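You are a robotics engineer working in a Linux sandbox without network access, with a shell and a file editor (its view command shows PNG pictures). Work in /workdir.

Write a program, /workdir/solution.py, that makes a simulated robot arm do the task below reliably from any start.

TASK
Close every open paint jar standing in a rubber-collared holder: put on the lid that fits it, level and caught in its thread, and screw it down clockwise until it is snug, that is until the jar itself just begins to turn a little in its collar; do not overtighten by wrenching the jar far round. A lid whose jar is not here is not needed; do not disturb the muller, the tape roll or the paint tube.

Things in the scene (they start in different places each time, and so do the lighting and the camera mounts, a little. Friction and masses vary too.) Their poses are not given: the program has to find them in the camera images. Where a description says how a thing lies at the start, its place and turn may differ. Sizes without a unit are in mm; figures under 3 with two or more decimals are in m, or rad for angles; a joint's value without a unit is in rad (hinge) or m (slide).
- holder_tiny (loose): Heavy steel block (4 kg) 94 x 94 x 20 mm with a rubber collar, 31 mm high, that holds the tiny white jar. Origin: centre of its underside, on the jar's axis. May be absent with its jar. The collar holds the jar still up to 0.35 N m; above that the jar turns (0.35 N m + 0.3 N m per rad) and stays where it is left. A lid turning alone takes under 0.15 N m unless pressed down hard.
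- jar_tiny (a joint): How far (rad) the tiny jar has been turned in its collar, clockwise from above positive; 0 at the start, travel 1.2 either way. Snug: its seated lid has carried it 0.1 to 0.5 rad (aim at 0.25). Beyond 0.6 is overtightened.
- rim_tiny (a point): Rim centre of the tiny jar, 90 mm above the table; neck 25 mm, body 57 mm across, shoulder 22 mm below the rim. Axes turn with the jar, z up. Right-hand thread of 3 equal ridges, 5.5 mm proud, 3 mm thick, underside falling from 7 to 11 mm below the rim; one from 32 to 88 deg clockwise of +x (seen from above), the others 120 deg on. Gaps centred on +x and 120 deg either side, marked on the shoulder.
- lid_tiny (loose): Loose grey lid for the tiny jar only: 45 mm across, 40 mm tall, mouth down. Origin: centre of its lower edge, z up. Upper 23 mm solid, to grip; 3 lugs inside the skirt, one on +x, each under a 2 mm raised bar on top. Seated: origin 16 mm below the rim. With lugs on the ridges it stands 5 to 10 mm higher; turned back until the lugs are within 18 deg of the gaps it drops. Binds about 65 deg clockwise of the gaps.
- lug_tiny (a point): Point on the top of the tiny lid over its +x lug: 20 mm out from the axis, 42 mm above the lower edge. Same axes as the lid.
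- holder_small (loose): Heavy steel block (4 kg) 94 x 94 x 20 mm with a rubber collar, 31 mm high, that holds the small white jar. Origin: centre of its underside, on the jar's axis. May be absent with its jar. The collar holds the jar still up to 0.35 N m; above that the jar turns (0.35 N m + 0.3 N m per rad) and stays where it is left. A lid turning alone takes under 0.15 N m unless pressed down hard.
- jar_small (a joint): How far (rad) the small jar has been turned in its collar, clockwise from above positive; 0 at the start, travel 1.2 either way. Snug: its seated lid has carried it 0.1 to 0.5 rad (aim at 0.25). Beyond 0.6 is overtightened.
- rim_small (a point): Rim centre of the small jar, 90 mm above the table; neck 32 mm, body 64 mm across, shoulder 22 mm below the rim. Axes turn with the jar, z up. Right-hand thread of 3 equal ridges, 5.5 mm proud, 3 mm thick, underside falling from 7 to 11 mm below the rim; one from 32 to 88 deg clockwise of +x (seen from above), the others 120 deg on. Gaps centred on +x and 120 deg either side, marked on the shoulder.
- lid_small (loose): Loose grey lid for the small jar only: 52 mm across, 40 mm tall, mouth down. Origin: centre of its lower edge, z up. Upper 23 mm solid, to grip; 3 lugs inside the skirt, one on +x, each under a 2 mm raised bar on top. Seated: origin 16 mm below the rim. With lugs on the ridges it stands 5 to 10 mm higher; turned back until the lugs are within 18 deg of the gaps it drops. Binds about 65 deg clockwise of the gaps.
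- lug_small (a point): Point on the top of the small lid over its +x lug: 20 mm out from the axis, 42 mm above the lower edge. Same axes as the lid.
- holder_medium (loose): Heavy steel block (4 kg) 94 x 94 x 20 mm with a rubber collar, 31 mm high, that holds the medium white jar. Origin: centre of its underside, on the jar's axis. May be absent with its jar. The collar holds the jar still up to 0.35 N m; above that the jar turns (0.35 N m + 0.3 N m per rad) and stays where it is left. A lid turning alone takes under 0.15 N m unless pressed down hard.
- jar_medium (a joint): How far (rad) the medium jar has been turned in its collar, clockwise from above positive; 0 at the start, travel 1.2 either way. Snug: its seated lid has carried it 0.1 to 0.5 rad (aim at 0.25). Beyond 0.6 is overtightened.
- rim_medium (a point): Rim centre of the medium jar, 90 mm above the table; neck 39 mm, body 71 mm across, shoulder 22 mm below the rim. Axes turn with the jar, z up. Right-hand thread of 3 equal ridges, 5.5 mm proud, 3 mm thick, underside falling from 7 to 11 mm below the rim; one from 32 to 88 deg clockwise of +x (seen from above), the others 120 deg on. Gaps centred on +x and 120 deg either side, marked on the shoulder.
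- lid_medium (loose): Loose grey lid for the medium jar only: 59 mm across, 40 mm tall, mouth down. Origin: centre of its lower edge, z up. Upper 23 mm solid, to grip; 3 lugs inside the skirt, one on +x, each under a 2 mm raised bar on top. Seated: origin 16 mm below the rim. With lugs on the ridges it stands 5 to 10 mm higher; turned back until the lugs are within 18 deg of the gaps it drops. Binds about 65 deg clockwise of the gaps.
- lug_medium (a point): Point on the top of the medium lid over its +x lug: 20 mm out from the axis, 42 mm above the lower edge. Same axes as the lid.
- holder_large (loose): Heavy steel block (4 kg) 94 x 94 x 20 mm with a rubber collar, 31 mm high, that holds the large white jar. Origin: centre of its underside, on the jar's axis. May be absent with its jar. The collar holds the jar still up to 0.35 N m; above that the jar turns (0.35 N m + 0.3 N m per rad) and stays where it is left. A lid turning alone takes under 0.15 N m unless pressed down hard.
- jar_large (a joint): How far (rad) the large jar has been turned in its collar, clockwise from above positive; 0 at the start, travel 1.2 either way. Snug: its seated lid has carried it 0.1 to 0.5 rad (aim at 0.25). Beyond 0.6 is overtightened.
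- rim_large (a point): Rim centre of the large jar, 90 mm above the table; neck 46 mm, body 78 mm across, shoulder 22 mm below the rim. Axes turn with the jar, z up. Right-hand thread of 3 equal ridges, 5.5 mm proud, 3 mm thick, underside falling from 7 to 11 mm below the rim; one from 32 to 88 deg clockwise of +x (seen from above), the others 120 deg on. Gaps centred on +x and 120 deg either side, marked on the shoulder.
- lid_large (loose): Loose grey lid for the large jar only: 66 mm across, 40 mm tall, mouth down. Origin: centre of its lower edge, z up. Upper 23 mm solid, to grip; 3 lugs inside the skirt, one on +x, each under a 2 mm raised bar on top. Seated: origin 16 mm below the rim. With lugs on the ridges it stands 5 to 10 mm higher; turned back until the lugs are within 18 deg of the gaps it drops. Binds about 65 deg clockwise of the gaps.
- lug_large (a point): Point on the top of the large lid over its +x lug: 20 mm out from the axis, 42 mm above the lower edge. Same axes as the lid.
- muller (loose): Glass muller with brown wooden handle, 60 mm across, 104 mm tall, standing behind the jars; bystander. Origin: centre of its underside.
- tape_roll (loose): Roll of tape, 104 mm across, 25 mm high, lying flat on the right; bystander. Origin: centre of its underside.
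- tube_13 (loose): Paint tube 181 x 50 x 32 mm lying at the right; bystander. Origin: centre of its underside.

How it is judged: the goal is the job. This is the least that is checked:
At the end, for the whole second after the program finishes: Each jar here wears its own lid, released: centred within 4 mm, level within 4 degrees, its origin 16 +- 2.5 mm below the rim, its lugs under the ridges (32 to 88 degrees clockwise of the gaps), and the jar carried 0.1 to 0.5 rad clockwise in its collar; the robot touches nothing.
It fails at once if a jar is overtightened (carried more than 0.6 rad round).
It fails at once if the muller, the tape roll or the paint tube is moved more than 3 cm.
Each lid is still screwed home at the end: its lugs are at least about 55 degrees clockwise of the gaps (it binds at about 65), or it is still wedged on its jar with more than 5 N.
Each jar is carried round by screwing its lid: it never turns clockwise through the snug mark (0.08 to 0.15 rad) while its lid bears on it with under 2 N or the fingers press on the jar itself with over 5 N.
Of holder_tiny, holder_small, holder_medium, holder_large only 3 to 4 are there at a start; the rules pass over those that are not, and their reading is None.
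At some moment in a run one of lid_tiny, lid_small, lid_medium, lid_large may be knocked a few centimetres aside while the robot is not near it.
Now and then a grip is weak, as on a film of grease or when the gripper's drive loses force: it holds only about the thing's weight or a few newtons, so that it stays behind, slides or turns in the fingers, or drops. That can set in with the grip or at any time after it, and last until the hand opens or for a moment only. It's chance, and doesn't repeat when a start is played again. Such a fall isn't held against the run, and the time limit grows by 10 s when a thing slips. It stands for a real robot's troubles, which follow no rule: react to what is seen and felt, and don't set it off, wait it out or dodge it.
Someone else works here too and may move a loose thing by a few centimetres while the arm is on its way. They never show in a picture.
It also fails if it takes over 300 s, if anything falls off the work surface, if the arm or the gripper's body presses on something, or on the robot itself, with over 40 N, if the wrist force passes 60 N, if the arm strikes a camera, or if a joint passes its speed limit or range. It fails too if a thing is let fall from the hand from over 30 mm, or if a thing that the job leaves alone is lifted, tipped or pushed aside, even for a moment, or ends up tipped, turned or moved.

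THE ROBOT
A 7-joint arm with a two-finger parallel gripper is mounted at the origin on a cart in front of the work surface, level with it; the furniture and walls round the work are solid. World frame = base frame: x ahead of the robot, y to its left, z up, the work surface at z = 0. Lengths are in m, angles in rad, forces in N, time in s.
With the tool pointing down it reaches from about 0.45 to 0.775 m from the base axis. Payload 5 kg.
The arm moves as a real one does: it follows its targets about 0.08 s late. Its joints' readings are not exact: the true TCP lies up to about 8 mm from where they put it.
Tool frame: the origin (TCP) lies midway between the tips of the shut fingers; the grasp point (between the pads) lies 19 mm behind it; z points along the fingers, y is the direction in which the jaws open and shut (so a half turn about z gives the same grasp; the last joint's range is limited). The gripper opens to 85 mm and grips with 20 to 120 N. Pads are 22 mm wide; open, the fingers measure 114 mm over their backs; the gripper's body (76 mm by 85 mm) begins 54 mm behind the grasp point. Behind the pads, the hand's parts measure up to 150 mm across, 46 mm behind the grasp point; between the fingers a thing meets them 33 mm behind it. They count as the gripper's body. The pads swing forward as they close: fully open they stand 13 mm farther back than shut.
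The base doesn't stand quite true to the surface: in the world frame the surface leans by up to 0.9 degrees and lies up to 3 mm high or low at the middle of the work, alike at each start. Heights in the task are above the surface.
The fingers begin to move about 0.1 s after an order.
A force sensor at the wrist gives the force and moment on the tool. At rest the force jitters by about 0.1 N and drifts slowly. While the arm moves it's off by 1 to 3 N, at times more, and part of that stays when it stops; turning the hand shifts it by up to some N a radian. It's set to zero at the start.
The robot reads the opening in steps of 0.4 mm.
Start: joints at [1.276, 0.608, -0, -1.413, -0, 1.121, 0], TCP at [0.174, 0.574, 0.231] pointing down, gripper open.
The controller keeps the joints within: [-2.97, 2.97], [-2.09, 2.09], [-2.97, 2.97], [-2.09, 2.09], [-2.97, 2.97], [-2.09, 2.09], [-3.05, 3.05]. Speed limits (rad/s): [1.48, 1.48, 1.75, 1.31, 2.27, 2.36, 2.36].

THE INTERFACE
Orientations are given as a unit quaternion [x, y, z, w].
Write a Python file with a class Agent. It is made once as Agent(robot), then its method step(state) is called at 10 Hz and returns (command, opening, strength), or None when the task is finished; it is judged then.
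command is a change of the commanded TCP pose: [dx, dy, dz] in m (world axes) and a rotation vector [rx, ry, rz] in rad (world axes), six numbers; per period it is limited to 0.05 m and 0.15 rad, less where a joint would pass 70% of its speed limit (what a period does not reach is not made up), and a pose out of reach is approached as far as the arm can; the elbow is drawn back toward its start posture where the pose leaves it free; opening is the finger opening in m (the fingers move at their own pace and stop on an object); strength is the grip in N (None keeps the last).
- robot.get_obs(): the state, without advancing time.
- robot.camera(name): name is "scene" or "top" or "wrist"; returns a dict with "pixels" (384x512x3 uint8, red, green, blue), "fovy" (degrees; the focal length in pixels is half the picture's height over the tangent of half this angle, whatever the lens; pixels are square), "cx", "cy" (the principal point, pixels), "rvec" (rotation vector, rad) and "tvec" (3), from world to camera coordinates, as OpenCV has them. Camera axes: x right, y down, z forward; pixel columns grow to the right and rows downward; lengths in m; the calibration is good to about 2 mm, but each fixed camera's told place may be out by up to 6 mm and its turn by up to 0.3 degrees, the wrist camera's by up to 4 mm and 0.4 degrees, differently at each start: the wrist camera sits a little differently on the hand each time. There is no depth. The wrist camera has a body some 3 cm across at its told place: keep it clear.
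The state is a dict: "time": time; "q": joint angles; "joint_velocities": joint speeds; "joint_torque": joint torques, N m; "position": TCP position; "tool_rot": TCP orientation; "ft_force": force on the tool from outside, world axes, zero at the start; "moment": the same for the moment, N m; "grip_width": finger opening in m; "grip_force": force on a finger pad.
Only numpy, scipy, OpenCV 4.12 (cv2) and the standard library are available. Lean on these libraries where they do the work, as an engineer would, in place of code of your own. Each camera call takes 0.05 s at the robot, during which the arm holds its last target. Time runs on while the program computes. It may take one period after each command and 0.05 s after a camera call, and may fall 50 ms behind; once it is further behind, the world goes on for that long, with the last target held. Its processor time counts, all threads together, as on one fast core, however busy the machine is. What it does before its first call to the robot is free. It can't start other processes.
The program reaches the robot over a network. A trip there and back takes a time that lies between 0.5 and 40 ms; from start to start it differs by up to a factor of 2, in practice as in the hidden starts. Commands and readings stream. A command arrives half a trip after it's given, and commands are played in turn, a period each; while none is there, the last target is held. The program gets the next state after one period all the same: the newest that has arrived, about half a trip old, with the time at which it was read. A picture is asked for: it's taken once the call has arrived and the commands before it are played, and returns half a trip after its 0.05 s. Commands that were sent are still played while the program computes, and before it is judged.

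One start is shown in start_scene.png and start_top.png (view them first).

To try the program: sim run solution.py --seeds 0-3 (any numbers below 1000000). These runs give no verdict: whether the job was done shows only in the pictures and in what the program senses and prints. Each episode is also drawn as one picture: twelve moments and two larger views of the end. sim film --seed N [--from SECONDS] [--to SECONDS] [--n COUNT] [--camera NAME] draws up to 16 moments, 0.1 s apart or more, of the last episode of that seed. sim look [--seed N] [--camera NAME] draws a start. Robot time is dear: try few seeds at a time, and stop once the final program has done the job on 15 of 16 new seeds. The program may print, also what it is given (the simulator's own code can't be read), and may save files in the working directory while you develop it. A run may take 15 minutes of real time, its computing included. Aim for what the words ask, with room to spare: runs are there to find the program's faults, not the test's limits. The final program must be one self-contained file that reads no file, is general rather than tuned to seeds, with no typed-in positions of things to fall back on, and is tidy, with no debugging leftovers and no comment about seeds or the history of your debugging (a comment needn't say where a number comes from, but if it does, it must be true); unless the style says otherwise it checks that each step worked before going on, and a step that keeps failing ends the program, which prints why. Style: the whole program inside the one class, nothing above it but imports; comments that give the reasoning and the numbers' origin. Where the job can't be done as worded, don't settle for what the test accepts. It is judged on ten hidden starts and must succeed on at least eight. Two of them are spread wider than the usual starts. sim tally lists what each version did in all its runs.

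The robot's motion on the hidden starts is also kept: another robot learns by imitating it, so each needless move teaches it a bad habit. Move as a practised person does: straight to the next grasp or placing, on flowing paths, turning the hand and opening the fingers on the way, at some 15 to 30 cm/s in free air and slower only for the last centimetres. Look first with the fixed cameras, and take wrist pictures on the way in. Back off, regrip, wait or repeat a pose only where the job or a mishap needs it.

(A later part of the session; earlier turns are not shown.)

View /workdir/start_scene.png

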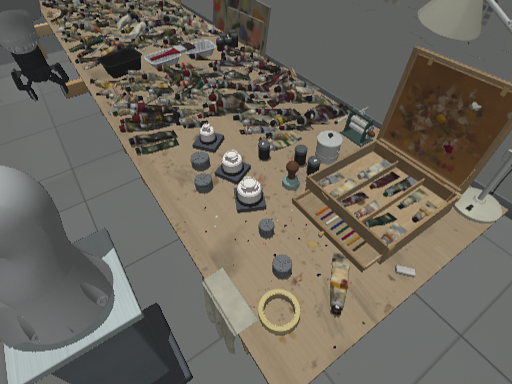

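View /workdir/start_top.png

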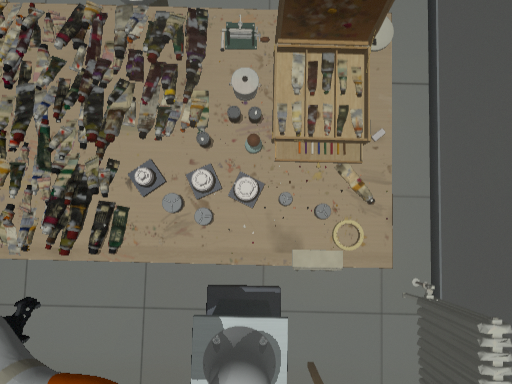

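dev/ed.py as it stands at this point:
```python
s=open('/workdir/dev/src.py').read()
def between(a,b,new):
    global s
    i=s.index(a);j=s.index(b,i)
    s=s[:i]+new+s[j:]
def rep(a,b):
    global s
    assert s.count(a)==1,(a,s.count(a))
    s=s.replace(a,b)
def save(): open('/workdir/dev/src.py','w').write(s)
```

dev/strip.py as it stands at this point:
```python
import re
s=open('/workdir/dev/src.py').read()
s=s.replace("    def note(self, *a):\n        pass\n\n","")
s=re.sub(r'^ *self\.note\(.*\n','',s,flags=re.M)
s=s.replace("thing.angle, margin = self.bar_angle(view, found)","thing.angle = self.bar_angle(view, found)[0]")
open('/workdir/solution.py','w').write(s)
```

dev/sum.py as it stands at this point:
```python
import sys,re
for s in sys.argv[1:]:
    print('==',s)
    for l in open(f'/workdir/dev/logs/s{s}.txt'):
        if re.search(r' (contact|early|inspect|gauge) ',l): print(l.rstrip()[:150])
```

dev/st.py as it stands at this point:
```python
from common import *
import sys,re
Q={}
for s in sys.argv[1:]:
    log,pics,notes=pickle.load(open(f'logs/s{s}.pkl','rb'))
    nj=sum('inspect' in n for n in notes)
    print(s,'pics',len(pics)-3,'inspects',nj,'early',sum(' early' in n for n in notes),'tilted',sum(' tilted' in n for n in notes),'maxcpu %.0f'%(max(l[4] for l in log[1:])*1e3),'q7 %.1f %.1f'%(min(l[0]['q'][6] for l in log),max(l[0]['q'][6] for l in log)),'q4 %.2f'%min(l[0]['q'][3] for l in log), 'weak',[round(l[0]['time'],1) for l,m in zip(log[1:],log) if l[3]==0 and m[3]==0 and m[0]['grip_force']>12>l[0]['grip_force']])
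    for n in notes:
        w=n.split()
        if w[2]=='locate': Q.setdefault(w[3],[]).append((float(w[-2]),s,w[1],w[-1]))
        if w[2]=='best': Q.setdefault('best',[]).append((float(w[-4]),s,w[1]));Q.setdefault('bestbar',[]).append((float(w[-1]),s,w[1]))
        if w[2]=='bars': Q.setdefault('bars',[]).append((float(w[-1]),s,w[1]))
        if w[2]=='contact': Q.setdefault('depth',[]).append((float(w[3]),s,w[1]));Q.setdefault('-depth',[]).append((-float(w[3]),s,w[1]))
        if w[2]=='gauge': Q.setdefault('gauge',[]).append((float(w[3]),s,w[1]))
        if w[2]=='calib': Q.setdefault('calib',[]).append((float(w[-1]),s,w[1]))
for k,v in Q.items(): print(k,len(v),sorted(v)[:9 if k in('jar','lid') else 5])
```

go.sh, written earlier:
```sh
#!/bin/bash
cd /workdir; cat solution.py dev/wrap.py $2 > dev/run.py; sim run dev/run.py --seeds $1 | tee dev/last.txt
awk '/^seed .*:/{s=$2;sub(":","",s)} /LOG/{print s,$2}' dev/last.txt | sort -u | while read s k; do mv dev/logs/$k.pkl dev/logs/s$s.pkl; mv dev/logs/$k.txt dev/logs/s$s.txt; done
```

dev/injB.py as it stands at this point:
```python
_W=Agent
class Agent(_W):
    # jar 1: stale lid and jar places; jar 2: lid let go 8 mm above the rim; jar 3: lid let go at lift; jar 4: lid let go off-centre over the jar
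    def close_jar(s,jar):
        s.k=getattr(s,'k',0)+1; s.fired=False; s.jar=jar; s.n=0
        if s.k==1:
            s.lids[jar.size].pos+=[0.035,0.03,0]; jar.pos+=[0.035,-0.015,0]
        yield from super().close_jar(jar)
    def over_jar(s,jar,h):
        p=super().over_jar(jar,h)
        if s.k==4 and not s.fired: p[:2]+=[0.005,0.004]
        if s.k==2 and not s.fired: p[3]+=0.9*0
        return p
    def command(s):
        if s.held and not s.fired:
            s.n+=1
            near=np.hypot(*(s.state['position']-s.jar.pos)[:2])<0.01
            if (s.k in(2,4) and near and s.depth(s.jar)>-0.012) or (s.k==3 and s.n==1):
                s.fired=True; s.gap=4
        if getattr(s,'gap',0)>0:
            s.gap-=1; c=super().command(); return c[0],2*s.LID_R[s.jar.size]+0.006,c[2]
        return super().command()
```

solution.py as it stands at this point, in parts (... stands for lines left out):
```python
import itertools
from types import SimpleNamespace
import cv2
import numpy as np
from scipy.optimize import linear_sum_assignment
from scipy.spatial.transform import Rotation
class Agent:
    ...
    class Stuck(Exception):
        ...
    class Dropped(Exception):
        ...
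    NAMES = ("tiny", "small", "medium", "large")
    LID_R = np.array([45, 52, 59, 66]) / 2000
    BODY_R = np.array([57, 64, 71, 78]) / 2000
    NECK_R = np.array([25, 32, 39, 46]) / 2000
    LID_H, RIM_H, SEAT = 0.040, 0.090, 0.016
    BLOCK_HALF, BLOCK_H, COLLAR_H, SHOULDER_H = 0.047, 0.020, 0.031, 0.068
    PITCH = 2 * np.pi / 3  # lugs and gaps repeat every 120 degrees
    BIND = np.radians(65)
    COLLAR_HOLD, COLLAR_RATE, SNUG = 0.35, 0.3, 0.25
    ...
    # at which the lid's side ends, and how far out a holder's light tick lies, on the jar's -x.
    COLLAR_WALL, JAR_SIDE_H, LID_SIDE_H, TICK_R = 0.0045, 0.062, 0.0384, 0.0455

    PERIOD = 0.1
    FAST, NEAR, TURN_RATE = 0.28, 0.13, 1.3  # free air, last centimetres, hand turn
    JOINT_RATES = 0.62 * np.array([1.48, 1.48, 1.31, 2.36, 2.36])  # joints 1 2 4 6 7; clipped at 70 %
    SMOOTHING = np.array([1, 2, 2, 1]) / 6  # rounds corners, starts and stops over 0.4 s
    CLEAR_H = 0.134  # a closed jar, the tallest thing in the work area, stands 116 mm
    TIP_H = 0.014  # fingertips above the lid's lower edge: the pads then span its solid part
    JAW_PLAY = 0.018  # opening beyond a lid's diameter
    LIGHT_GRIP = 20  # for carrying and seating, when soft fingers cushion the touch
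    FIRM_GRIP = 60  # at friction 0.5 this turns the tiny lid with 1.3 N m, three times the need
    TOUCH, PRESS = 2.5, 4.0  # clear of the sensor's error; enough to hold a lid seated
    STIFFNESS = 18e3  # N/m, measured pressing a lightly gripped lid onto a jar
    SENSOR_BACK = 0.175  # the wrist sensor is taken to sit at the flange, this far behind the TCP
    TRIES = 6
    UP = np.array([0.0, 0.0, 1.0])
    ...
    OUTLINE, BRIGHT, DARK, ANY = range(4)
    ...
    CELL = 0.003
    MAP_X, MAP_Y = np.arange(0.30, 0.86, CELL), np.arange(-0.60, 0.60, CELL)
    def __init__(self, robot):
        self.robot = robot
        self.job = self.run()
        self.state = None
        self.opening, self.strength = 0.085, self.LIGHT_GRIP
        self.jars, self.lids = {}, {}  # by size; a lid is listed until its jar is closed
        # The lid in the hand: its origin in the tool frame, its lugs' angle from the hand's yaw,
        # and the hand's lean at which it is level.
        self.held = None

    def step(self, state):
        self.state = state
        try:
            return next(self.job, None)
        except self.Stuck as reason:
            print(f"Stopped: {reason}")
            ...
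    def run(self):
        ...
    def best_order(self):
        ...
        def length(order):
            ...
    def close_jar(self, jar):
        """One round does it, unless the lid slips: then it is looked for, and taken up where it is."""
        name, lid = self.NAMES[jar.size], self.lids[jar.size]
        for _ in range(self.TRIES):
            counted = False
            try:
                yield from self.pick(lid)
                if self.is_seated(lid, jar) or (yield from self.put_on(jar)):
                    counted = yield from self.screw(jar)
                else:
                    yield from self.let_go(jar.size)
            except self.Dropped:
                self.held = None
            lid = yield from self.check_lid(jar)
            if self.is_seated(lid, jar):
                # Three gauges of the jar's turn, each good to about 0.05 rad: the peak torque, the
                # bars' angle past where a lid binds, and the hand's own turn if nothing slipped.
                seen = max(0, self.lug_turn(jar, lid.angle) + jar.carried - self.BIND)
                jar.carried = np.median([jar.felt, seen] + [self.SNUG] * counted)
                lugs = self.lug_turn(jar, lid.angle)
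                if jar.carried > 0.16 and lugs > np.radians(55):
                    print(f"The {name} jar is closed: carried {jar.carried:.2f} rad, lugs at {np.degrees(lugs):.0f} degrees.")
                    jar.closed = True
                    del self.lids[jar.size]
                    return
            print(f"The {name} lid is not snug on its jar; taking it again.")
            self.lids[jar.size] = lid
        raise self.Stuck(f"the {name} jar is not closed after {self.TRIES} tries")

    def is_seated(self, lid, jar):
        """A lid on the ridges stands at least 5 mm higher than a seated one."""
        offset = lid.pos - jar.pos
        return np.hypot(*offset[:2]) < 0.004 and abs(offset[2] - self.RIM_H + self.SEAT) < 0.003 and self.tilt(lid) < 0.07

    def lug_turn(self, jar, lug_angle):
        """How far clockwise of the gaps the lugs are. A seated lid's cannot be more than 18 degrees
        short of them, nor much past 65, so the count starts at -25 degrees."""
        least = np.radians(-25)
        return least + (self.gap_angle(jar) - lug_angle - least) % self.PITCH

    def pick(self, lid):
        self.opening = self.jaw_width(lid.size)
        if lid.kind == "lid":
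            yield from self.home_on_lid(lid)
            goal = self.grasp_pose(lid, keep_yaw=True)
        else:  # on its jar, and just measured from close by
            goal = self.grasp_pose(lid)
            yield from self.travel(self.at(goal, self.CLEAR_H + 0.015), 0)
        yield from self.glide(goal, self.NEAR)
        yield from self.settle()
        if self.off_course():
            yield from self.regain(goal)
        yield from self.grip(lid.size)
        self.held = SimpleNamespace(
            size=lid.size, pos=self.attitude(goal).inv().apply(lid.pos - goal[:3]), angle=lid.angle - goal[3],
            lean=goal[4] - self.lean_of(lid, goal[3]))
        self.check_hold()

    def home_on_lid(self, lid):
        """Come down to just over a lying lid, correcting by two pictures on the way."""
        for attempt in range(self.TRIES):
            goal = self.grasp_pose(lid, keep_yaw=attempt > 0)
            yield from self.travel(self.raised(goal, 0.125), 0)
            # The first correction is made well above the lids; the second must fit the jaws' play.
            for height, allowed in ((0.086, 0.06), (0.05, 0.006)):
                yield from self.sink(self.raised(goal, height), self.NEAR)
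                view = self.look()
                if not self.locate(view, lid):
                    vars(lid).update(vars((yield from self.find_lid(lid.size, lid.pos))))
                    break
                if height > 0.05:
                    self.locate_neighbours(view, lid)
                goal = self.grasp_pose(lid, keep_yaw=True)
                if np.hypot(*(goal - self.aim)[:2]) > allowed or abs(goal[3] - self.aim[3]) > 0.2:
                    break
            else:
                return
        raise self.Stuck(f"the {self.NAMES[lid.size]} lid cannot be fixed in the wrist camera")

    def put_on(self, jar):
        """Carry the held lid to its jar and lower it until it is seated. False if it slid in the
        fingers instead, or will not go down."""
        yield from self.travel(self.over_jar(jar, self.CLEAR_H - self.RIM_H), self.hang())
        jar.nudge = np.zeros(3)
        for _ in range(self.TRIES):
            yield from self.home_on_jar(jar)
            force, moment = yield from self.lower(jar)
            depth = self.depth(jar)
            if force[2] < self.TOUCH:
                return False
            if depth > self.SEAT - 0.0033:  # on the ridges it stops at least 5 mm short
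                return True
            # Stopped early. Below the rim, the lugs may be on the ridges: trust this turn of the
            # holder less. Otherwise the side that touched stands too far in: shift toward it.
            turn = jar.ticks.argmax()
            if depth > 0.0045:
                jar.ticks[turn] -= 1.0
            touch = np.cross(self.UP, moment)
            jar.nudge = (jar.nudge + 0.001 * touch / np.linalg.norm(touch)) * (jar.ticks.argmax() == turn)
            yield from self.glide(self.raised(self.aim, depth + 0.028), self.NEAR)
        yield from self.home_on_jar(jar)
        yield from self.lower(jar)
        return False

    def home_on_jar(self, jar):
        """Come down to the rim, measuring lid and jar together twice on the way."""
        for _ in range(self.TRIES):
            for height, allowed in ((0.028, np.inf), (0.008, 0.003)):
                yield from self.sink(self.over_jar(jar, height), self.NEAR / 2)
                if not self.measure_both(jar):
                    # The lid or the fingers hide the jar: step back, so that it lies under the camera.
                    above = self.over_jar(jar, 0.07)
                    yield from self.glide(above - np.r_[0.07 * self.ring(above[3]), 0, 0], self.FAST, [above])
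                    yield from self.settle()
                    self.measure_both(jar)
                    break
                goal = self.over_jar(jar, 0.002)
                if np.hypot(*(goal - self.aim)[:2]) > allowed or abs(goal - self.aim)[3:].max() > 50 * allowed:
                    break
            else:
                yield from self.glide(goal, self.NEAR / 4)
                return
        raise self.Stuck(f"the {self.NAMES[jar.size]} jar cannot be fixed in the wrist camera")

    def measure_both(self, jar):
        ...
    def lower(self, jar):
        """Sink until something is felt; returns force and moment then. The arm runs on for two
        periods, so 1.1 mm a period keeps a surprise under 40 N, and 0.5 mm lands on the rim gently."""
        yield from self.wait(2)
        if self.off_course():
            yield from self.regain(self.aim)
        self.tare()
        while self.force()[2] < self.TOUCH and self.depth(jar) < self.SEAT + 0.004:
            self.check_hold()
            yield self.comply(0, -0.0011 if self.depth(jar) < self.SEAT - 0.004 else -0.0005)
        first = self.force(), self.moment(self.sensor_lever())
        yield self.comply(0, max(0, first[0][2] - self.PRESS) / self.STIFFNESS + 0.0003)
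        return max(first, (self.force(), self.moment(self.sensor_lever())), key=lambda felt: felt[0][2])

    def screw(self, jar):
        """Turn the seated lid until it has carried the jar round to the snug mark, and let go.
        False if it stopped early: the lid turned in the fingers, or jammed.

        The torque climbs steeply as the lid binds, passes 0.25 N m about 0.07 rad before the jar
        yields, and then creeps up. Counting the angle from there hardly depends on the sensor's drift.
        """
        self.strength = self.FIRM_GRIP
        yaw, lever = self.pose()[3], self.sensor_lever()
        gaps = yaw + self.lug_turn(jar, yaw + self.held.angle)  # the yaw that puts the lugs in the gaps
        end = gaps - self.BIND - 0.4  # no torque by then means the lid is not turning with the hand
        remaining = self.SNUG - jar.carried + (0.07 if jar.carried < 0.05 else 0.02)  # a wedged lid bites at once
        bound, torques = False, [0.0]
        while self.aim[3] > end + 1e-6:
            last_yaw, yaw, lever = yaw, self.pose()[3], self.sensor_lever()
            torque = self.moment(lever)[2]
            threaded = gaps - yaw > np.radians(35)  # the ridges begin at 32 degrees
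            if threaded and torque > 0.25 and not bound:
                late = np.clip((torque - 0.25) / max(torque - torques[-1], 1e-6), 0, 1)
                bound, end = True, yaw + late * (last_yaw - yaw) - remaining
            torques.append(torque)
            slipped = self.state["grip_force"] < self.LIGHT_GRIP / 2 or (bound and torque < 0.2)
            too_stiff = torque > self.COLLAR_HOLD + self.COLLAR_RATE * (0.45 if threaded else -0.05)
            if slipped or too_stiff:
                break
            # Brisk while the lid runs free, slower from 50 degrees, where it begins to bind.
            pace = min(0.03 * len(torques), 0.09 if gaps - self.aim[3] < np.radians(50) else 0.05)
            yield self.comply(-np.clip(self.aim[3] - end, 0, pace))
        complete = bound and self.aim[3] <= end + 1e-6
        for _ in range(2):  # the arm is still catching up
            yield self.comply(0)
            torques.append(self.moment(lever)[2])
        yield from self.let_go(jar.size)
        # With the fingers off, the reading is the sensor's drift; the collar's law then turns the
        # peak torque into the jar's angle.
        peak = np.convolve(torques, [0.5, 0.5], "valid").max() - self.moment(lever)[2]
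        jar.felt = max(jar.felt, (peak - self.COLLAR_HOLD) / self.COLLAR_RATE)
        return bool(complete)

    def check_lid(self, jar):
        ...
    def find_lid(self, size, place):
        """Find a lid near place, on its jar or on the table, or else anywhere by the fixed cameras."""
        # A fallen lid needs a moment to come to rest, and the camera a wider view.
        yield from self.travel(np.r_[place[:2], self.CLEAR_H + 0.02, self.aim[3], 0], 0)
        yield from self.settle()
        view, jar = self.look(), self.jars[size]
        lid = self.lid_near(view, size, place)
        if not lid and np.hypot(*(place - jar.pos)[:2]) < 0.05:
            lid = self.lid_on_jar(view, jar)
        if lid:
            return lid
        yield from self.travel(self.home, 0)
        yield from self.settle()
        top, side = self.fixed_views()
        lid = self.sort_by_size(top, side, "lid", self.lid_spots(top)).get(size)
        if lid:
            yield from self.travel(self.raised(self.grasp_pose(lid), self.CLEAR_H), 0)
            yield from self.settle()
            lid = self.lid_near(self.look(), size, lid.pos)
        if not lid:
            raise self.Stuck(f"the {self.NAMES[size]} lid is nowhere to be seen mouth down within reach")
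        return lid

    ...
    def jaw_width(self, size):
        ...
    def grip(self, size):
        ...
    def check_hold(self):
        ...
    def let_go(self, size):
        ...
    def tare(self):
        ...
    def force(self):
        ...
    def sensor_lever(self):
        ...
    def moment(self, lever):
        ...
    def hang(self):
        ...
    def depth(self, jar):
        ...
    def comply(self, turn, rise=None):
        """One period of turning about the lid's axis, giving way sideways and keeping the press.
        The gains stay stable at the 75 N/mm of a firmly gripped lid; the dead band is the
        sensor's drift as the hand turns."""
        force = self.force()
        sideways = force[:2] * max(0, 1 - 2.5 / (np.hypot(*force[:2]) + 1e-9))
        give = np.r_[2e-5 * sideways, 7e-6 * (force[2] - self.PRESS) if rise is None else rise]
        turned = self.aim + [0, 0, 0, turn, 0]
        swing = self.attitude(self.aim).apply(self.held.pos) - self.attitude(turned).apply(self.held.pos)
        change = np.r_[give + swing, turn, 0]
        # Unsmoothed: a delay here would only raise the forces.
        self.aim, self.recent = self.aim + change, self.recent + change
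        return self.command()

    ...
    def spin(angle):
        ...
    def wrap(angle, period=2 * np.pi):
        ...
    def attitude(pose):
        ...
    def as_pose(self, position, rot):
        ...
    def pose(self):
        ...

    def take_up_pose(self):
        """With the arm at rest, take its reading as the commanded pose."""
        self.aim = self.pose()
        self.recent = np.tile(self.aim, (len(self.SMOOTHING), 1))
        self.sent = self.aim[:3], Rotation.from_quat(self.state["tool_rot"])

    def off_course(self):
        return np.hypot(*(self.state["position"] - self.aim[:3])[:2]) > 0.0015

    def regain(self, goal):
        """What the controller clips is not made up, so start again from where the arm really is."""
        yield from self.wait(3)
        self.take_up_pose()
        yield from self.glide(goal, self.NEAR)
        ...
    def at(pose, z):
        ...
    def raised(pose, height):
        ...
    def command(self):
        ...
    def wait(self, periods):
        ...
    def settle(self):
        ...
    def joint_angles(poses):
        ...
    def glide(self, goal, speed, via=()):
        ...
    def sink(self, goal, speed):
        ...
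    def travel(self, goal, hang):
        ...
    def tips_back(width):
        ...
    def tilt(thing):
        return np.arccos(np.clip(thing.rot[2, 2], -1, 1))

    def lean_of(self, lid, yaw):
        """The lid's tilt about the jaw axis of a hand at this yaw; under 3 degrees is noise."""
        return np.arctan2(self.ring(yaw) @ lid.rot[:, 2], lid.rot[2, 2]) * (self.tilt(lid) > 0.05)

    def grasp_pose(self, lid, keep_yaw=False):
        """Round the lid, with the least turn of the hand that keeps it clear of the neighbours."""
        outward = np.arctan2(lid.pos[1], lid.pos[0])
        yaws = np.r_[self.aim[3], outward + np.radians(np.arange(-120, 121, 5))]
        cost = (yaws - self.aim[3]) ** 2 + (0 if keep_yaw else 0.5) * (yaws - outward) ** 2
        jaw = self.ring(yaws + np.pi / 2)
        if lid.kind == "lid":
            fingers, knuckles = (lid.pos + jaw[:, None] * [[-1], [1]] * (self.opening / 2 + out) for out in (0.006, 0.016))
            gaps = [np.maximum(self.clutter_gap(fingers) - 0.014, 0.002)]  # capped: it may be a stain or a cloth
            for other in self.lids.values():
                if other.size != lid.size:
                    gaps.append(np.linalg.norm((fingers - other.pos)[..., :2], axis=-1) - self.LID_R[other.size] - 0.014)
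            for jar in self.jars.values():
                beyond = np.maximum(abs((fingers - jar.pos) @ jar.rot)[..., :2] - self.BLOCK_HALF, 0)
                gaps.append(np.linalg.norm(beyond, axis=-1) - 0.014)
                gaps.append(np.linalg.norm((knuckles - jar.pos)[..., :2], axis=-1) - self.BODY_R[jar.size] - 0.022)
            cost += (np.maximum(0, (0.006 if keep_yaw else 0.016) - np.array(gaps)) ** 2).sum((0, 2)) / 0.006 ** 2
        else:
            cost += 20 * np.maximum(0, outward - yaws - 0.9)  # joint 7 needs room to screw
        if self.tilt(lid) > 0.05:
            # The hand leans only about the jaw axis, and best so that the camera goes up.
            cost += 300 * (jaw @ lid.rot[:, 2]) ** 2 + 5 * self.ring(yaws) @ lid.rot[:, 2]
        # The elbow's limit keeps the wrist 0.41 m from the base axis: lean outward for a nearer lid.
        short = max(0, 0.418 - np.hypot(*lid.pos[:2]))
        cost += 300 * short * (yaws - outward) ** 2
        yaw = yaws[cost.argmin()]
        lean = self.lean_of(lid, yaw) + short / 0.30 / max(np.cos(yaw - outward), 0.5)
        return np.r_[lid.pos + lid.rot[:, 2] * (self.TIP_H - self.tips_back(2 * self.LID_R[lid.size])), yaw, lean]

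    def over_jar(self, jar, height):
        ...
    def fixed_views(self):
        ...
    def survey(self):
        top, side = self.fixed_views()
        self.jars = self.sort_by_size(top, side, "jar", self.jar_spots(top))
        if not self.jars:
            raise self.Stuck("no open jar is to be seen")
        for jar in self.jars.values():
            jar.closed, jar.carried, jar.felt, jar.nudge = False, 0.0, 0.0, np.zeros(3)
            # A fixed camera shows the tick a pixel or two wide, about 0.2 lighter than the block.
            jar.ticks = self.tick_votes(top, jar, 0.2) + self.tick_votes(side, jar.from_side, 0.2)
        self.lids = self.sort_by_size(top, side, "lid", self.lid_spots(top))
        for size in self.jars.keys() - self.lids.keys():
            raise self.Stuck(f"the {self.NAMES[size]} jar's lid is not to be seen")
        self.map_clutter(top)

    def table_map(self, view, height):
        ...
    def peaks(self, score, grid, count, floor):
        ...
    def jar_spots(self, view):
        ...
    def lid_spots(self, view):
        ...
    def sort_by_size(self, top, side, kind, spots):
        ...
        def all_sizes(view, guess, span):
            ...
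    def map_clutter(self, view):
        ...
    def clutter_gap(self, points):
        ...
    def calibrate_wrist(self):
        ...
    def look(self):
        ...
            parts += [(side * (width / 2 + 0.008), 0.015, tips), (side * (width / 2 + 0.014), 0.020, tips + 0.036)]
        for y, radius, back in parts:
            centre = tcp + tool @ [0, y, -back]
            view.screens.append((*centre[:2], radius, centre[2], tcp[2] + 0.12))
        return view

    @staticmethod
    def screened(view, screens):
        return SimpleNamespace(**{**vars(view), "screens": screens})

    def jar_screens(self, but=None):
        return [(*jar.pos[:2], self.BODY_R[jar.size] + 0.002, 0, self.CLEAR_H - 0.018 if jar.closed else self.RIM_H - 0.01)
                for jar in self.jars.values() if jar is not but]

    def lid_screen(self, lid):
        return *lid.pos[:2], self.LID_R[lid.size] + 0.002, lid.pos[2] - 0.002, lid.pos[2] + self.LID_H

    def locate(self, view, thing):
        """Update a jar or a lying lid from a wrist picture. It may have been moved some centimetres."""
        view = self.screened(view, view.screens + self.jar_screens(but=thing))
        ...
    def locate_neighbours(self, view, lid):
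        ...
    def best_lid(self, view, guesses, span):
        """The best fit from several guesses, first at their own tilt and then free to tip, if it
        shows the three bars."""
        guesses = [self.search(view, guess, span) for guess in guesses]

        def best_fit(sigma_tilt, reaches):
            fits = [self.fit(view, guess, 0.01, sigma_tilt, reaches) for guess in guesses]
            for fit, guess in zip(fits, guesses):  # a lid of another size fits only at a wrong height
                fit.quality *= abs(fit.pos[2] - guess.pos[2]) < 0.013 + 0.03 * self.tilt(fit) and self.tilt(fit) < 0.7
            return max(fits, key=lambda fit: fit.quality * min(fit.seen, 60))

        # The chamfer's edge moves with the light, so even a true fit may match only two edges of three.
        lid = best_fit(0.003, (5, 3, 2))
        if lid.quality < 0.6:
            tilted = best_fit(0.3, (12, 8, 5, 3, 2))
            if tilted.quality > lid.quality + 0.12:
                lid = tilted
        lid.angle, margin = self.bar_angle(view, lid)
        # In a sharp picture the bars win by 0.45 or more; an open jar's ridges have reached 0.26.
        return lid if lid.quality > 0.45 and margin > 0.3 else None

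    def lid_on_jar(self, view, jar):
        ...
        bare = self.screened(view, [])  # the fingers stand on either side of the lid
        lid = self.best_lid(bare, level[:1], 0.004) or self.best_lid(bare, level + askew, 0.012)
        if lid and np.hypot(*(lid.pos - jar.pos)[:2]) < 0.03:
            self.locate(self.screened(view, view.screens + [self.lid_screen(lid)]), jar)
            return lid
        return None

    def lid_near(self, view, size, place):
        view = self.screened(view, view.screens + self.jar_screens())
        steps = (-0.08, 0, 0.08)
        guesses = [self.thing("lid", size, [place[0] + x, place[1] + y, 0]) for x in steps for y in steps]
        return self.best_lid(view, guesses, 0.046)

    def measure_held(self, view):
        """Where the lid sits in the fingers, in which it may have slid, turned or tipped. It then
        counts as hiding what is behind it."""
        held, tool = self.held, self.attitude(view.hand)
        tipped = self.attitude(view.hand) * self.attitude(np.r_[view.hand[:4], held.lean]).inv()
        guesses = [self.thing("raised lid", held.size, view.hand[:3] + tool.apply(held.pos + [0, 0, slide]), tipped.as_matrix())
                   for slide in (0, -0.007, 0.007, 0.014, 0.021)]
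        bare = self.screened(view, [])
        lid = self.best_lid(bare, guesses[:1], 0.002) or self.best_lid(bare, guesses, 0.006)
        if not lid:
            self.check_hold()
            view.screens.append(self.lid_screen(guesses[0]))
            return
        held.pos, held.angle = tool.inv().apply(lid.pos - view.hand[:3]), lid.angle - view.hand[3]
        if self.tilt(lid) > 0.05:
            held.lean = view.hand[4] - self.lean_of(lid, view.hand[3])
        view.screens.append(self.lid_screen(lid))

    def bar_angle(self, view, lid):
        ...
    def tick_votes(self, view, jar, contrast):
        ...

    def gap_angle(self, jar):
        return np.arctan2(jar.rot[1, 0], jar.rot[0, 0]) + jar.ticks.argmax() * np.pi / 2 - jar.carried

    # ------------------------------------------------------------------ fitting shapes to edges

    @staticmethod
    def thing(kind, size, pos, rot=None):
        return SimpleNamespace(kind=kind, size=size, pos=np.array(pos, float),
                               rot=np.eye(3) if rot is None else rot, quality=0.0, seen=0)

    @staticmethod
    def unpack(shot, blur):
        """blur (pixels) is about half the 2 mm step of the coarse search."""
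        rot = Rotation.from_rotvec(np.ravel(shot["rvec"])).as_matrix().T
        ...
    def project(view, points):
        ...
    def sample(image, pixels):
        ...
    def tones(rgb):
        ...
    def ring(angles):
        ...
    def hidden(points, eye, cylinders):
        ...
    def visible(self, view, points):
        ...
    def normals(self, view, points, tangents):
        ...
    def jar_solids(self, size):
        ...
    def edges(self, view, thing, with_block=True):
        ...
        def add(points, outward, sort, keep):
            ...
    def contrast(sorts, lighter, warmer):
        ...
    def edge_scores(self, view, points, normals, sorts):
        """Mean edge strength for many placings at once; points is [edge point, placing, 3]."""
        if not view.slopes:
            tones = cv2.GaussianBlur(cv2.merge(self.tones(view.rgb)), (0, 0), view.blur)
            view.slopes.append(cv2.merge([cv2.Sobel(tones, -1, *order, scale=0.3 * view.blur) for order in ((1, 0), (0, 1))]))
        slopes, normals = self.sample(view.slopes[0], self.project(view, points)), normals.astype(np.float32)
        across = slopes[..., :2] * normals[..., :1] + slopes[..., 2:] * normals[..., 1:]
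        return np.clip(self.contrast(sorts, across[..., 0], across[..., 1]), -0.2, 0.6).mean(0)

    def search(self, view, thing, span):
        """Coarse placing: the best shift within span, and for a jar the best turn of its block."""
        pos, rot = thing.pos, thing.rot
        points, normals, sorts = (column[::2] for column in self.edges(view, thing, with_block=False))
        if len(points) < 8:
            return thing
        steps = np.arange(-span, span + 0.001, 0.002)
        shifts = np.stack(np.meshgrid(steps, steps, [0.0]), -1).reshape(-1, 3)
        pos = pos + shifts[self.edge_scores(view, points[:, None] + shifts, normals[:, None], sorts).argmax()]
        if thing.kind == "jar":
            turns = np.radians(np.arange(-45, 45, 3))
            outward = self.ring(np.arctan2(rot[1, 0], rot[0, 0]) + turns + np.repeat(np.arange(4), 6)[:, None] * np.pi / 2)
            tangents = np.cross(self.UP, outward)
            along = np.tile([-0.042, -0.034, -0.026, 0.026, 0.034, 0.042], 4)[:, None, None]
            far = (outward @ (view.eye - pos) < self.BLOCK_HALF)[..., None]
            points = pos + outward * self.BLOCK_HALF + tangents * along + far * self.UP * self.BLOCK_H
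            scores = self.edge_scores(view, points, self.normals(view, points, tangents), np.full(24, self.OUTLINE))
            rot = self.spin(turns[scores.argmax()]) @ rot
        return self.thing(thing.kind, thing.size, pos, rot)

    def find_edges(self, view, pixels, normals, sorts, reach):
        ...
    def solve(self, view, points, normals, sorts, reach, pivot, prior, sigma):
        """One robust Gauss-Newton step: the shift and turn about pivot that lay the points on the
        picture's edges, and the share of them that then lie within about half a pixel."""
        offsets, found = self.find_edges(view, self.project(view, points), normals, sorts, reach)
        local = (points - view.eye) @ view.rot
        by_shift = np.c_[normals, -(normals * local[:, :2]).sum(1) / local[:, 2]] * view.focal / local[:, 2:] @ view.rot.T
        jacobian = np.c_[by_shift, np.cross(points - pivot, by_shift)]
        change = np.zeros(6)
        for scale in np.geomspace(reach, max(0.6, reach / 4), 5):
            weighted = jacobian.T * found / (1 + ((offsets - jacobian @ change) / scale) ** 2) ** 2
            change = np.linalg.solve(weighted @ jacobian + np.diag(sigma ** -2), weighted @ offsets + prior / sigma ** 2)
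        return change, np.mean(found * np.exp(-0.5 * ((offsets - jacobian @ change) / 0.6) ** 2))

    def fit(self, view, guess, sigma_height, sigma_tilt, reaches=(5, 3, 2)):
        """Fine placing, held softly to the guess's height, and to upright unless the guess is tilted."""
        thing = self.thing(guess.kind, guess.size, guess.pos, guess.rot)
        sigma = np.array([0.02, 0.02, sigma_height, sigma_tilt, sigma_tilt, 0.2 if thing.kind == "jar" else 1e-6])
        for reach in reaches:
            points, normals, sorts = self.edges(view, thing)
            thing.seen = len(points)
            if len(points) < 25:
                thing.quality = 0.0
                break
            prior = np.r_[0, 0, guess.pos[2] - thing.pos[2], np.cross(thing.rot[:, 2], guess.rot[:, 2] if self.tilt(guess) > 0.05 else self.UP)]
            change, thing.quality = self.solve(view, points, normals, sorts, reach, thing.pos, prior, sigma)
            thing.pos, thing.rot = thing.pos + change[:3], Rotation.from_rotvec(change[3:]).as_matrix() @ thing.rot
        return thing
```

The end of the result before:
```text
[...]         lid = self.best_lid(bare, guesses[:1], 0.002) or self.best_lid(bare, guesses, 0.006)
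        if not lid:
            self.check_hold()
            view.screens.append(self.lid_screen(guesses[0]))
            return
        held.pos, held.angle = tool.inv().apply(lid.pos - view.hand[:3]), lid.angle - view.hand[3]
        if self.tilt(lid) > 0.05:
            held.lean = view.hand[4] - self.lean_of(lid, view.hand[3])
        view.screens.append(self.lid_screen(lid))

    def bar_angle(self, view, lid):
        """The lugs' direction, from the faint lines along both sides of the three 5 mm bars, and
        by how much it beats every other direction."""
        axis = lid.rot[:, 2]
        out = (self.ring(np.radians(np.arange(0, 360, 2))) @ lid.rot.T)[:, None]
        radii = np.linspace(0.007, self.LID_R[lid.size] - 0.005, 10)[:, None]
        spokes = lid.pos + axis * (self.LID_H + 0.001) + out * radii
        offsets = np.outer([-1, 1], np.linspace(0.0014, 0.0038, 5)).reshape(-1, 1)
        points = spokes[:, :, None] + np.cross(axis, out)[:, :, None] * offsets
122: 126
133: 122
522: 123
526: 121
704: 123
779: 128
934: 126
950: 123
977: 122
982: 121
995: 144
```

```bash
cd /workdir/dev; cat > e6.py <<'E'
from ed import *
rep('''at least 5 mm short
                return True''','''at least 5 mm short
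                jar.ticks[jar.ticks.argmax()] += 3.0  # going in proves where the gaps are
                return True''')
rep('''        end = gaps - self.BIND - 0.4  # no torque by then means the lid is not turning with the hand
''','''        end = min(yaw, gaps - self.BIND) - 0.4  # no torque by then: the lid is not turning with the hand
''')
between("            fingers, knuckles = (lid.pos","        else:\n            cost += 20",'''            cost += self.crowding(lid, jaw, 0.006 if keep_yaw else 0.016)
''')
rep('''    def grasp_pose(self, lid, keep_yaw=False):
        """Round the lid, with the least turn of the hand that keeps it clear of the neighbours."""''','''    def crowding(self, lid, jaws, margin):
        """For each direction of the jaws, the cost of passing a neighbour closer than margin; 6 mm
        short weighs as much as a radian of turning. Seen from above, a fingertip lies within a
        circle of radius 14 mm and a knuckle, at the height of a jar's body, within one of 22 mm."""
        sides = jaws[:, None] * [[-1], [1]]
        tips, knuckles = (lid.pos + sides * (self.opening / 2 + out) for out in (0.006, 0.016))

        def distance(points, thing):
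            return np.linalg.norm((points - thing.pos)[..., :2], axis=-1)

        gaps = [np.maximum(self.clutter_gap(tips) - 0.014, -0.004)]  # limited: it may be a stain or a cloth
        gaps += [distance(tips, other) - self.LID_R[size] - 0.014
                 for size, other in self.lids.items() if size != lid.size]
        for jar in self.jars.values():
            beyond_block = np.maximum(abs((tips - jar.pos) @ jar.rot)[..., :2] - self.BLOCK_HALF, 0)
            gaps.append(np.linalg.norm(beyond_block, axis=-1) - 0.014)
            gaps.append(distance(knuckles, jar) - self.BODY_R[jar.size] - 0.022)
        return (np.maximum(0, margin - np.array(gaps)) ** 2).sum((0, 2)) / 0.006 ** 2

    def grasp_pose(self, lid, keep_yaw=False):
        """Round the lid, with the least turn of the hand that keeps it clear of the neighbours.
        With keep_yaw, the hand is already over it and turns again only for a real need."""''')
rep('''        self.held = None

    def step''','''        self.held = None
        self.home = self.aim = None  # the start pose, and the pose now aimed at
        self.recent = self.sent = None  # the aims being smoothed, and the last pose commanded
        self.zero = None  # the wrist sensor's reading with nothing touching
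        self.clutter = None  # overhead map of the distance to anything but jars and lids
        self.told_eye = self.told_rot = self.true_eye = None  # the wrist camera in the tool frame

    def step''')
rep('''        for size in self.jars.keys() - self.lids.keys():
            raise self.Stuck(f"the {self.NAMES[size]} jar's lid is not to be seen")''','''        missing = [self.NAMES[size] for size in self.jars if size not in self.lids]
        if missing:
            raise self.Stuck(f"no lid is to be seen for the {' and '.join(missing)} jar")''')
rep('''            jar.closed, jar.carried, jar.felt, jar.nudge = False, 0.0, 0.0, np.zeros(3)
''','''            jar.closed = False
            jar.carried = jar.felt = 0.0  # its turn in the collar: best estimate, and by torque alone
            jar.nudge = np.zeros(3)  # correction of its place, learned by touch
''')
between("    def jar_screens","    def lid_screen",'''    def jar_screens(self, but=None):
        return [(*jar.pos[:2], self.BODY_R[jar.size] + 0.002, 0, self.CLOSED_H if jar.closed else self.RIM_H - 0.01)
                for jar in self.jars.values() if jar is not but]

''')
rep("    CLEAR_H = 0.134  # a closed jar, the tallest thing in the work area, stands 116 mm","    CLOSED_H = RIM_H - SEAT + LID_H + 0.002  # a closed jar with its bars: the tallest thing in the way\n    CLEAR_H = CLOSED_H + 0.018  # room for the arm's 8 mm error and the rounded corners")
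rep("each good to about 0.05 rad: the peak torque, the\n                # bars' angle past where a lid binds, and the hand's own turn if nothing slipped.","each good to better than 0.1 rad: the peak torque,\n                # the bars' angle past where a lid binds, and the hand's own turn if nothing slipped.")
rep('''                if jar.carried > 0.16 and lugs > np.radians(55):
                    print(f"The {name} jar is closed: carried {jar.carried:.2f} rad, lugs at {np.degrees(lugs):.0f} degrees.")''','''                if jar.carried > 0.16 and lugs > np.radians(55):  # snug begins at 0.1 rad
                    print(f"The {name} jar is closed: carried {jar.carried:.2f} rad, "
                          f"lugs at {np.degrees(lugs):.0f} degrees.")''')
between('''        """A lid on the ridges stands''',"    def lug_turn",'''        """Centred within 4 mm and level within 4 degrees; on the ridges it would stand 5 mm higher."""
        offset = lid.pos - jar.pos - self.UP * (self.RIM_H - self.SEAT)
        return np.hypot(*offset[:2]) < 0.004 and abs(offset[2]) < 0.003 and self.tilt(lid) < np.radians(4)

''')
rep('''            # The first correction is made well above the lids; the second must fit the jaws' play.''','''            # Both heights keep the fingertips above the lids. The first correction may be large;
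            # the second is made on the way down round the lid, so it must fit the jaws' play.''')
rep('''            # holder less. Otherwise the side that touched stands too far in: shift toward it.''','''            # holder less. If it is still the likeliest, the side that touched stands too far in:
            # shift 1 mm toward it. The press at that side gives the moment about the lid's axis.''')
rep('''        for _ in range(self.TRIES):
            for height, allowed in ((0.028, np.inf), (0.008, 0.003)):''','''        for _ in range(self.TRIES):
            # At 28 mm the lid passes over closed jars and may go anywhere; at 8 mm there is room
            # left for only a small shift and turn.
            for height, shift, turn in ((0.028, np.inf, np.inf), (0.008, 0.003, 0.15)):''')
rep("> allowed or abs(goal - self.aim)[3:].max() > 50 * allowed:","> shift or abs(goal - self.aim)[3:].max() > turn:")
rep('''periods, so 1.1 mm a period keeps a surprise under 40 N, and 0.5 mm lands on the rim gently."""''','''periods, so 1.1 mm a period limits a surprise to about 40 N, and 0.5 mm seats the lid gently."""''')
rep("        yield self.comply(0, max(0, first[0][2]","        # Take back the excess press, and part of the step that is still under way.\n        yield self.comply(0, max(0, first[0][2]")
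rep("        yaw, lever = self.pose()[3], self.sensor_lever()\n        gaps","        yaw, lever = self.pose()[3], self.sensor_lever()\n        gaps")
rep('''            too_stiff = torque > self.COLLAR_HOLD + self.COLLAR_RATE * (0.45 if threaded else -0.05)''','''            # Never past the torque of a jar turned 0.45 rad; nor turn it at all with an uncaught lid.
            too_stiff = torque > self.COLLAR_HOLD + self.COLLAR_RATE * (0.45 if threaded else -0.05)''')
rep("The gains stay stable at the 75 N/mm of a firmly gripped lid; the dead band is the\n        sensor's drift as the hand turns.","The gains are low, as a firmly gripped lid pressed down is some 75 N/mm stiff; the dead band\n        is about the sensor's drift as the hand turns.")
rep("# In a sharp picture the bars win by 0.45 or more; an open jar's ridges have reached 0.26.","# In a sharp picture the bars win by about 0.5 to 1, an open jar's ridges by less than 0.3.")
rep('''        guesses = [self.thing("raised lid", held.size, view.hand[:3] + tool.apply(held.pos + [0, 0, slide]), tipped.as_matrix())
                   for slide in (0, -0.007, 0.007, 0.014, 0.021)]''','''        origins = [view.hand[:3] + tool.apply(held.pos + [0, 0, slide]) for slide in (0, -0.007, 0.007, 0.014, 0.021)]
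        guesses = [self.thing("raised lid", held.size, origin, tipped.as_matrix()) for origin in origins]''')
rep("tipped = self.attitude(view.hand) * self","tipped = tool * self")
rep("        if not lid:\n            self.check_hold()\n","        if not lid:  # still felt in the fingers: go by the last estimate, the lowering is guarded\n            self.check_hold()\n")
rep("cv2.merge([cv2.Sobel(tones, -1, *order, scale=0.3 * view.blur) for order in ((1, 0), (0, 1))]))","cv2.merge([cv2.Sobel(tones, -1, *order, scale=0.3 * view.blur)\n                                          for order in ((1, 0), (0, 1))]))")
rep('''            outward = self.ring(np.arctan2(rot[1, 0], rot[0, 0]) + turns + np.repeat(np.arange(4), 6)[:, None] * np.pi / 2)''','''            sides = np.repeat(np.arange(4) * np.pi / 2, 6)[:, None]
            outward = self.ring(np.arctan2(rot[1, 0], rot[0, 0]) + turns + sides)''')
rep('''        by_shift = np.c_[normals, -(normals * local[:, :2]).sum(1) / local[:, 2]] * view.focal / local[:, 2:] @ view.rot.T''','''        by_depth = -(normals * local[:, :2]).sum(1) / local[:, 2]
        by_shift = np.c_[normals, by_depth] * view.focal / local[:, 2:] @ view.rot.T''')
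rep('''np.diag(sigma ** -2), weighted @ offsets + prior / sigma ** 2)''','''np.diag(sigma ** -2),
                                     weighted @ offsets + prior / sigma ** 2)''')
rep('''            prior = np.r_[0, 0, guess.pos[2] - thing.pos[2], np.cross(thing.rot[:, 2], guess.rot[:, 2] if self.tilt(guess) > 0.05 else self.UP)]''','''            prior = np.r_[0, 0, guess.pos[2] - thing.pos[2], np.cross(thing.rot[:, 2], axis)]''')
rep('''        sigma = np.array([0.02, 0.02, sigma_height''','''        axis = guess.rot[:, 2] if self.tilt(guess) > 0.05 else self.UP
        sigma = np.array([0.02, 0.02, sigma_height''')
rep('''    def thing(kind, size, pos, rot=None):
''','''    def thing(kind, size, pos, rot=None):
        """A "jar" in its holder, a "lid" on the table, or a "raised lid" in the hand or on its jar."""
''')
rep("    def screened(view, screens):\n",'    def screened(view, screens):\n        """The same picture, with other things counted as hiding parts of it."""\n')
rep("    def lid_near(self, view, size, place):\n",'    def lid_near(self, view, size, place):\n        """The lid on the table within some 12 cm of place."""\n')
rep("    def pick(self, lid):\n",'    def pick(self, lid):\n        """Take hold of a lid, on the table or on its jar."""\n')
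rep("    def off_course(self):\n",'    def off_course(self):\n        """In free air the arm settles within 0.1 mm of its command, unless one was clipped."""\n')
save()
E
python3 e6.py; python3 strip.py; awk 'length>120{print NR": "length}' ../solution.py; sed -i 's/p\[:2\]+=\[0.005,0.004\]/p[:2]+=[0.0015,0.0015]/' injB.py; ./go.sh 6 dev/injA.py | grep -v LOG; python3 sum.py 6; ./go.sh 8 dev/injB.py| grep -v LOG; python3 sum.py 8; python3 st.py 6 8; python3 truth.py 6 8 29
```

View /tmp/a.png

```text
seed 6: ran (52.38 s, 0.23 s of it while the program computed)
  peaks (forces smoothed over 0.04 s; joint_speed as a share of its limit): {'wrist_N': 16.1, 'joint_speed': 0.62}; upsets: ['lid_tiny knocked at 28.6 s']
  printed:
    The medium jar is closed: carried 0.24 rad, lugs at 64 degrees.
    The tiny jar is closed: carried 0.25 rad, lugs at 65 degrees.
    The large lid is not snug on its jar; taking it again.
    The large jar is closed: carried 0.25 rad, lugs at 64 degrees.
    The small lid is not snug on its jar; taking it again.
    The small jar is closed: carried 0.30 rad, lugs at 68 degrees.
    Closed 4 jars.
seed 6 drawn, picture: /workdir/pics/film_46_6.png
1 run
== 6
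7.2 p6 contact 0.0072 [-2.623  -0.1274 17.2962] [-0.1009  0.1161  0.0499]
7.2 p6 early [-0.0067 -0.0058  0.    ] [-0. -0.  0.] [ 2.9703  2.2703 -0.16   -1.2307]
10.7 p8 contact 0.0157 [-1.4628 -0.3417  6.9629] [0.0036 0.0185 0.0001]
13.1 p8 gauge 0.2436 True
13.3 p9 inspect [ 0.0014 -0.      0.0743] 0.8617 64.1739 0.2436 0.2292 True 0.2436
19.4 p13 contact 0.0088 [-3.2728 -4.089   4.3939] [-0.2415  0.1469  0.0101]
19.4 p13 early [-0.0334 -0.055   0.    ] [-0.0005 -0.0009  0.    ] [-0.5664 -1.3512 -1.2474 -1.28  ]
22.5 p15 contact 0.0154 [-2.8713  0.6545 10.975 ] [ 0.0365  0.1139 -0.0111]
25.0 p15 gauge 0.2303 True
25.2 p16 inspect [0.0004 0.0004 0.074 ] 0.9569 65.0000 0.2303 0.2484 True 0.2484
33.0 p20 contact 0.0155 [-2.4077 -0.9973  9.6484] [0.0117 0.042  0.0072]
34.1 p20 gauge 0.0000 False
34.3 p21 inspect [ 0.0003 -0.0004  0.0754] 0.8108 33.8785 0.0000 0 False 0.0000
37.6 p21 gauge 0.2454 True
37.8 p22 inspect [ 0.0001 -0.0007  0.0749] 0.7906 63.8042 0.2454 0.2245 True 0.2454
45.4 p26 contact 0.0156 [-1.5184  0.1033  6.1803] [-0.0075  0.039   0.0082]
47.5 p26 gauge 0.0000 False
47.7 p27 inspect [-0.0004 -0.0004  0.0746] 0.8258 65.8629 0.0000 0.0301 False 0.0151
50.5 p27 gauge 0.2978 True
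50.7 p28 inspect [-0.0003 -0.0002  0.0746] 0.8065 67.6773 0.2978 0.3446 True 0.2978
seed 8: ran (46.73 s, 0.28 s of it while the program computed)
  peaks (forces smoothed over 0.04 s; joint_speed as a share of its limit): {'wrist_N': 16.57, 'joint_speed': 0.6}; upsets: ['lid_tiny was moved 16 mm at 5.6 s', 'lid_large knocked at 17.2 s']
  printed:
    The medium jar is closed: carried 0.25 rad, lugs at 64 degrees.
    The small lid is not snug on its jar; taking it again.
    The small jar is closed: carried 0.25 rad, lugs at 66 degrees.
    The large lid is not snug on its jar; taking it again.
    The large jar is closed: carried 0.25 rad, lugs at 65 degrees.
    The tiny lid is not snug on its jar; taking it again.
    The tiny jar is closed: carried 0.23 rad, lugs at 65 degrees.
    Closed 4 jars.
seed 8 drawn, picture: /workdir/pics/film_47_8.png
1 run
== 8
9.4 p6 contact 0.0151 [-2.1116  0.7514  8.9831] [-0.0071  0.0095 -0.0023]
11.8 p6 gauge 0.2531 True
12.0 p7 inspect [ 0.     -0.0002  0.0744] 0.8593 64.2732 0.2531 0.2373 True 0.2500
18.0 p12 inspect [0.0006 0.0002 0.0749] 0.8700 0.7992 0.0000 0 False 0.0000
21.9 p12 gauge 0.2320 True
22.1 p13 inspect [ 0.001  -0.0004  0.0746] 0.7793 66.1102 0.2320 0.2694 True 0.2500
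32.1 p20 contact 0.0154 [-3.6174 -0.3498 13.5263] [ 0.0672  0.0695 -0.0016]
34.5 p20 gauge 0.2319 True
34.8 p21 inspect [ 0.0005 -0.0005  0.075 ] 0.7616 65.1153 0.2319 0.2520 True 0.2500
40.8 p26 inspect [0.0004 0.     0.0746] 0.8680 -9.4948 0.0000 0 False 0.0000
44.8 p26 gauge 0.1923 True
45.0 p27 inspect [ 0.0006 -0.0005  0.0742] 0.7290 65.0000 0.1923 0.2322 True 0.2322
6 pics 26 inspects 6 early 2 tilted 0 maxcpu 95 q7 -2.0 1.6 q4 -2.00 weak []
8 pics 25 inspects 6 early 0 tilted 0 maxcpu 287 q7 -1.0 1.3 q4 -2.01 weak []
calib 2 [(0.8516, '8', 'p2'), (0.887, '6', 'p2')]
lid 21 [(0.0522, '8', 'p14', '79'), (0.0954, '8', 'p3', '71'), (0.8136, '6', 'p10', '81'), (0.8243, '6', 'p11', '81'), (0.8418, '6', 'p24', '80'), (0.849, '8', 'p14', '70'), (0.8515, '8', 'p8', '81'), (0.8523, '8', 'p22', '82'), (0.8551, '8', 'p4', '64')]
bars 19 [(0.4854, '6', 'p3'), (0.5175, '6', 'p10'), (0.5437, '8', 'p3'), (0.5883, '6', 'p4'), (0.6219, '8', 'p23')]
best 33 [(0.6615, '6', 'p13'), (0.6977, '6', 'p12'), (0.7124, '6', 'p15'), (0.7225, '6', 'p5'), (0.729, '8', 'p27')]
bestbar 33 [(0.6476, '8', 'p16'), (0.7744, '8', 'p26'), (0.8053, '8', 'p27'), (0.8233, '8', 'p25'), (0.8234, '8', 'p24')]
jar 33 [(0.1083, '8', 'p5', '105'), (0.8488, '6', 'p9', '118'), (0.8582, '8', 'p21', '116'), (0.872, '6', 'p19', '99'), (0.8803, '6', 'p20', '97'), (0.8828, '6', 'p8', '106'), (0.8829, '8', 'p19', '103'), (0.888, '8', 'p27', '112'), (0.8907, '6', 'p7', '107')]
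depth 8 [(0.0072, '6', 'p6'), (0.0088, '6', 'p13'), (0.0151, '8', 'p6'), (0.0154, '6', 'p15'), (0.0154, '8', 'p20')]
-depth 8 [(-0.0157, '6', 'p8'), (-0.0156, '6', 'p26'), (-0.0155, '6', 'p20'), (-0.0154, '6', 'p15'), (-0.0154, '8', 'p20')]
gauge 10 [(0.0, '6', 'p20'), (0.0, '6', 'p26'), (0.1923, '8', 'p26'), (0.2303, '6', 'p15'), (0.2319, '8', 'p20')]
```

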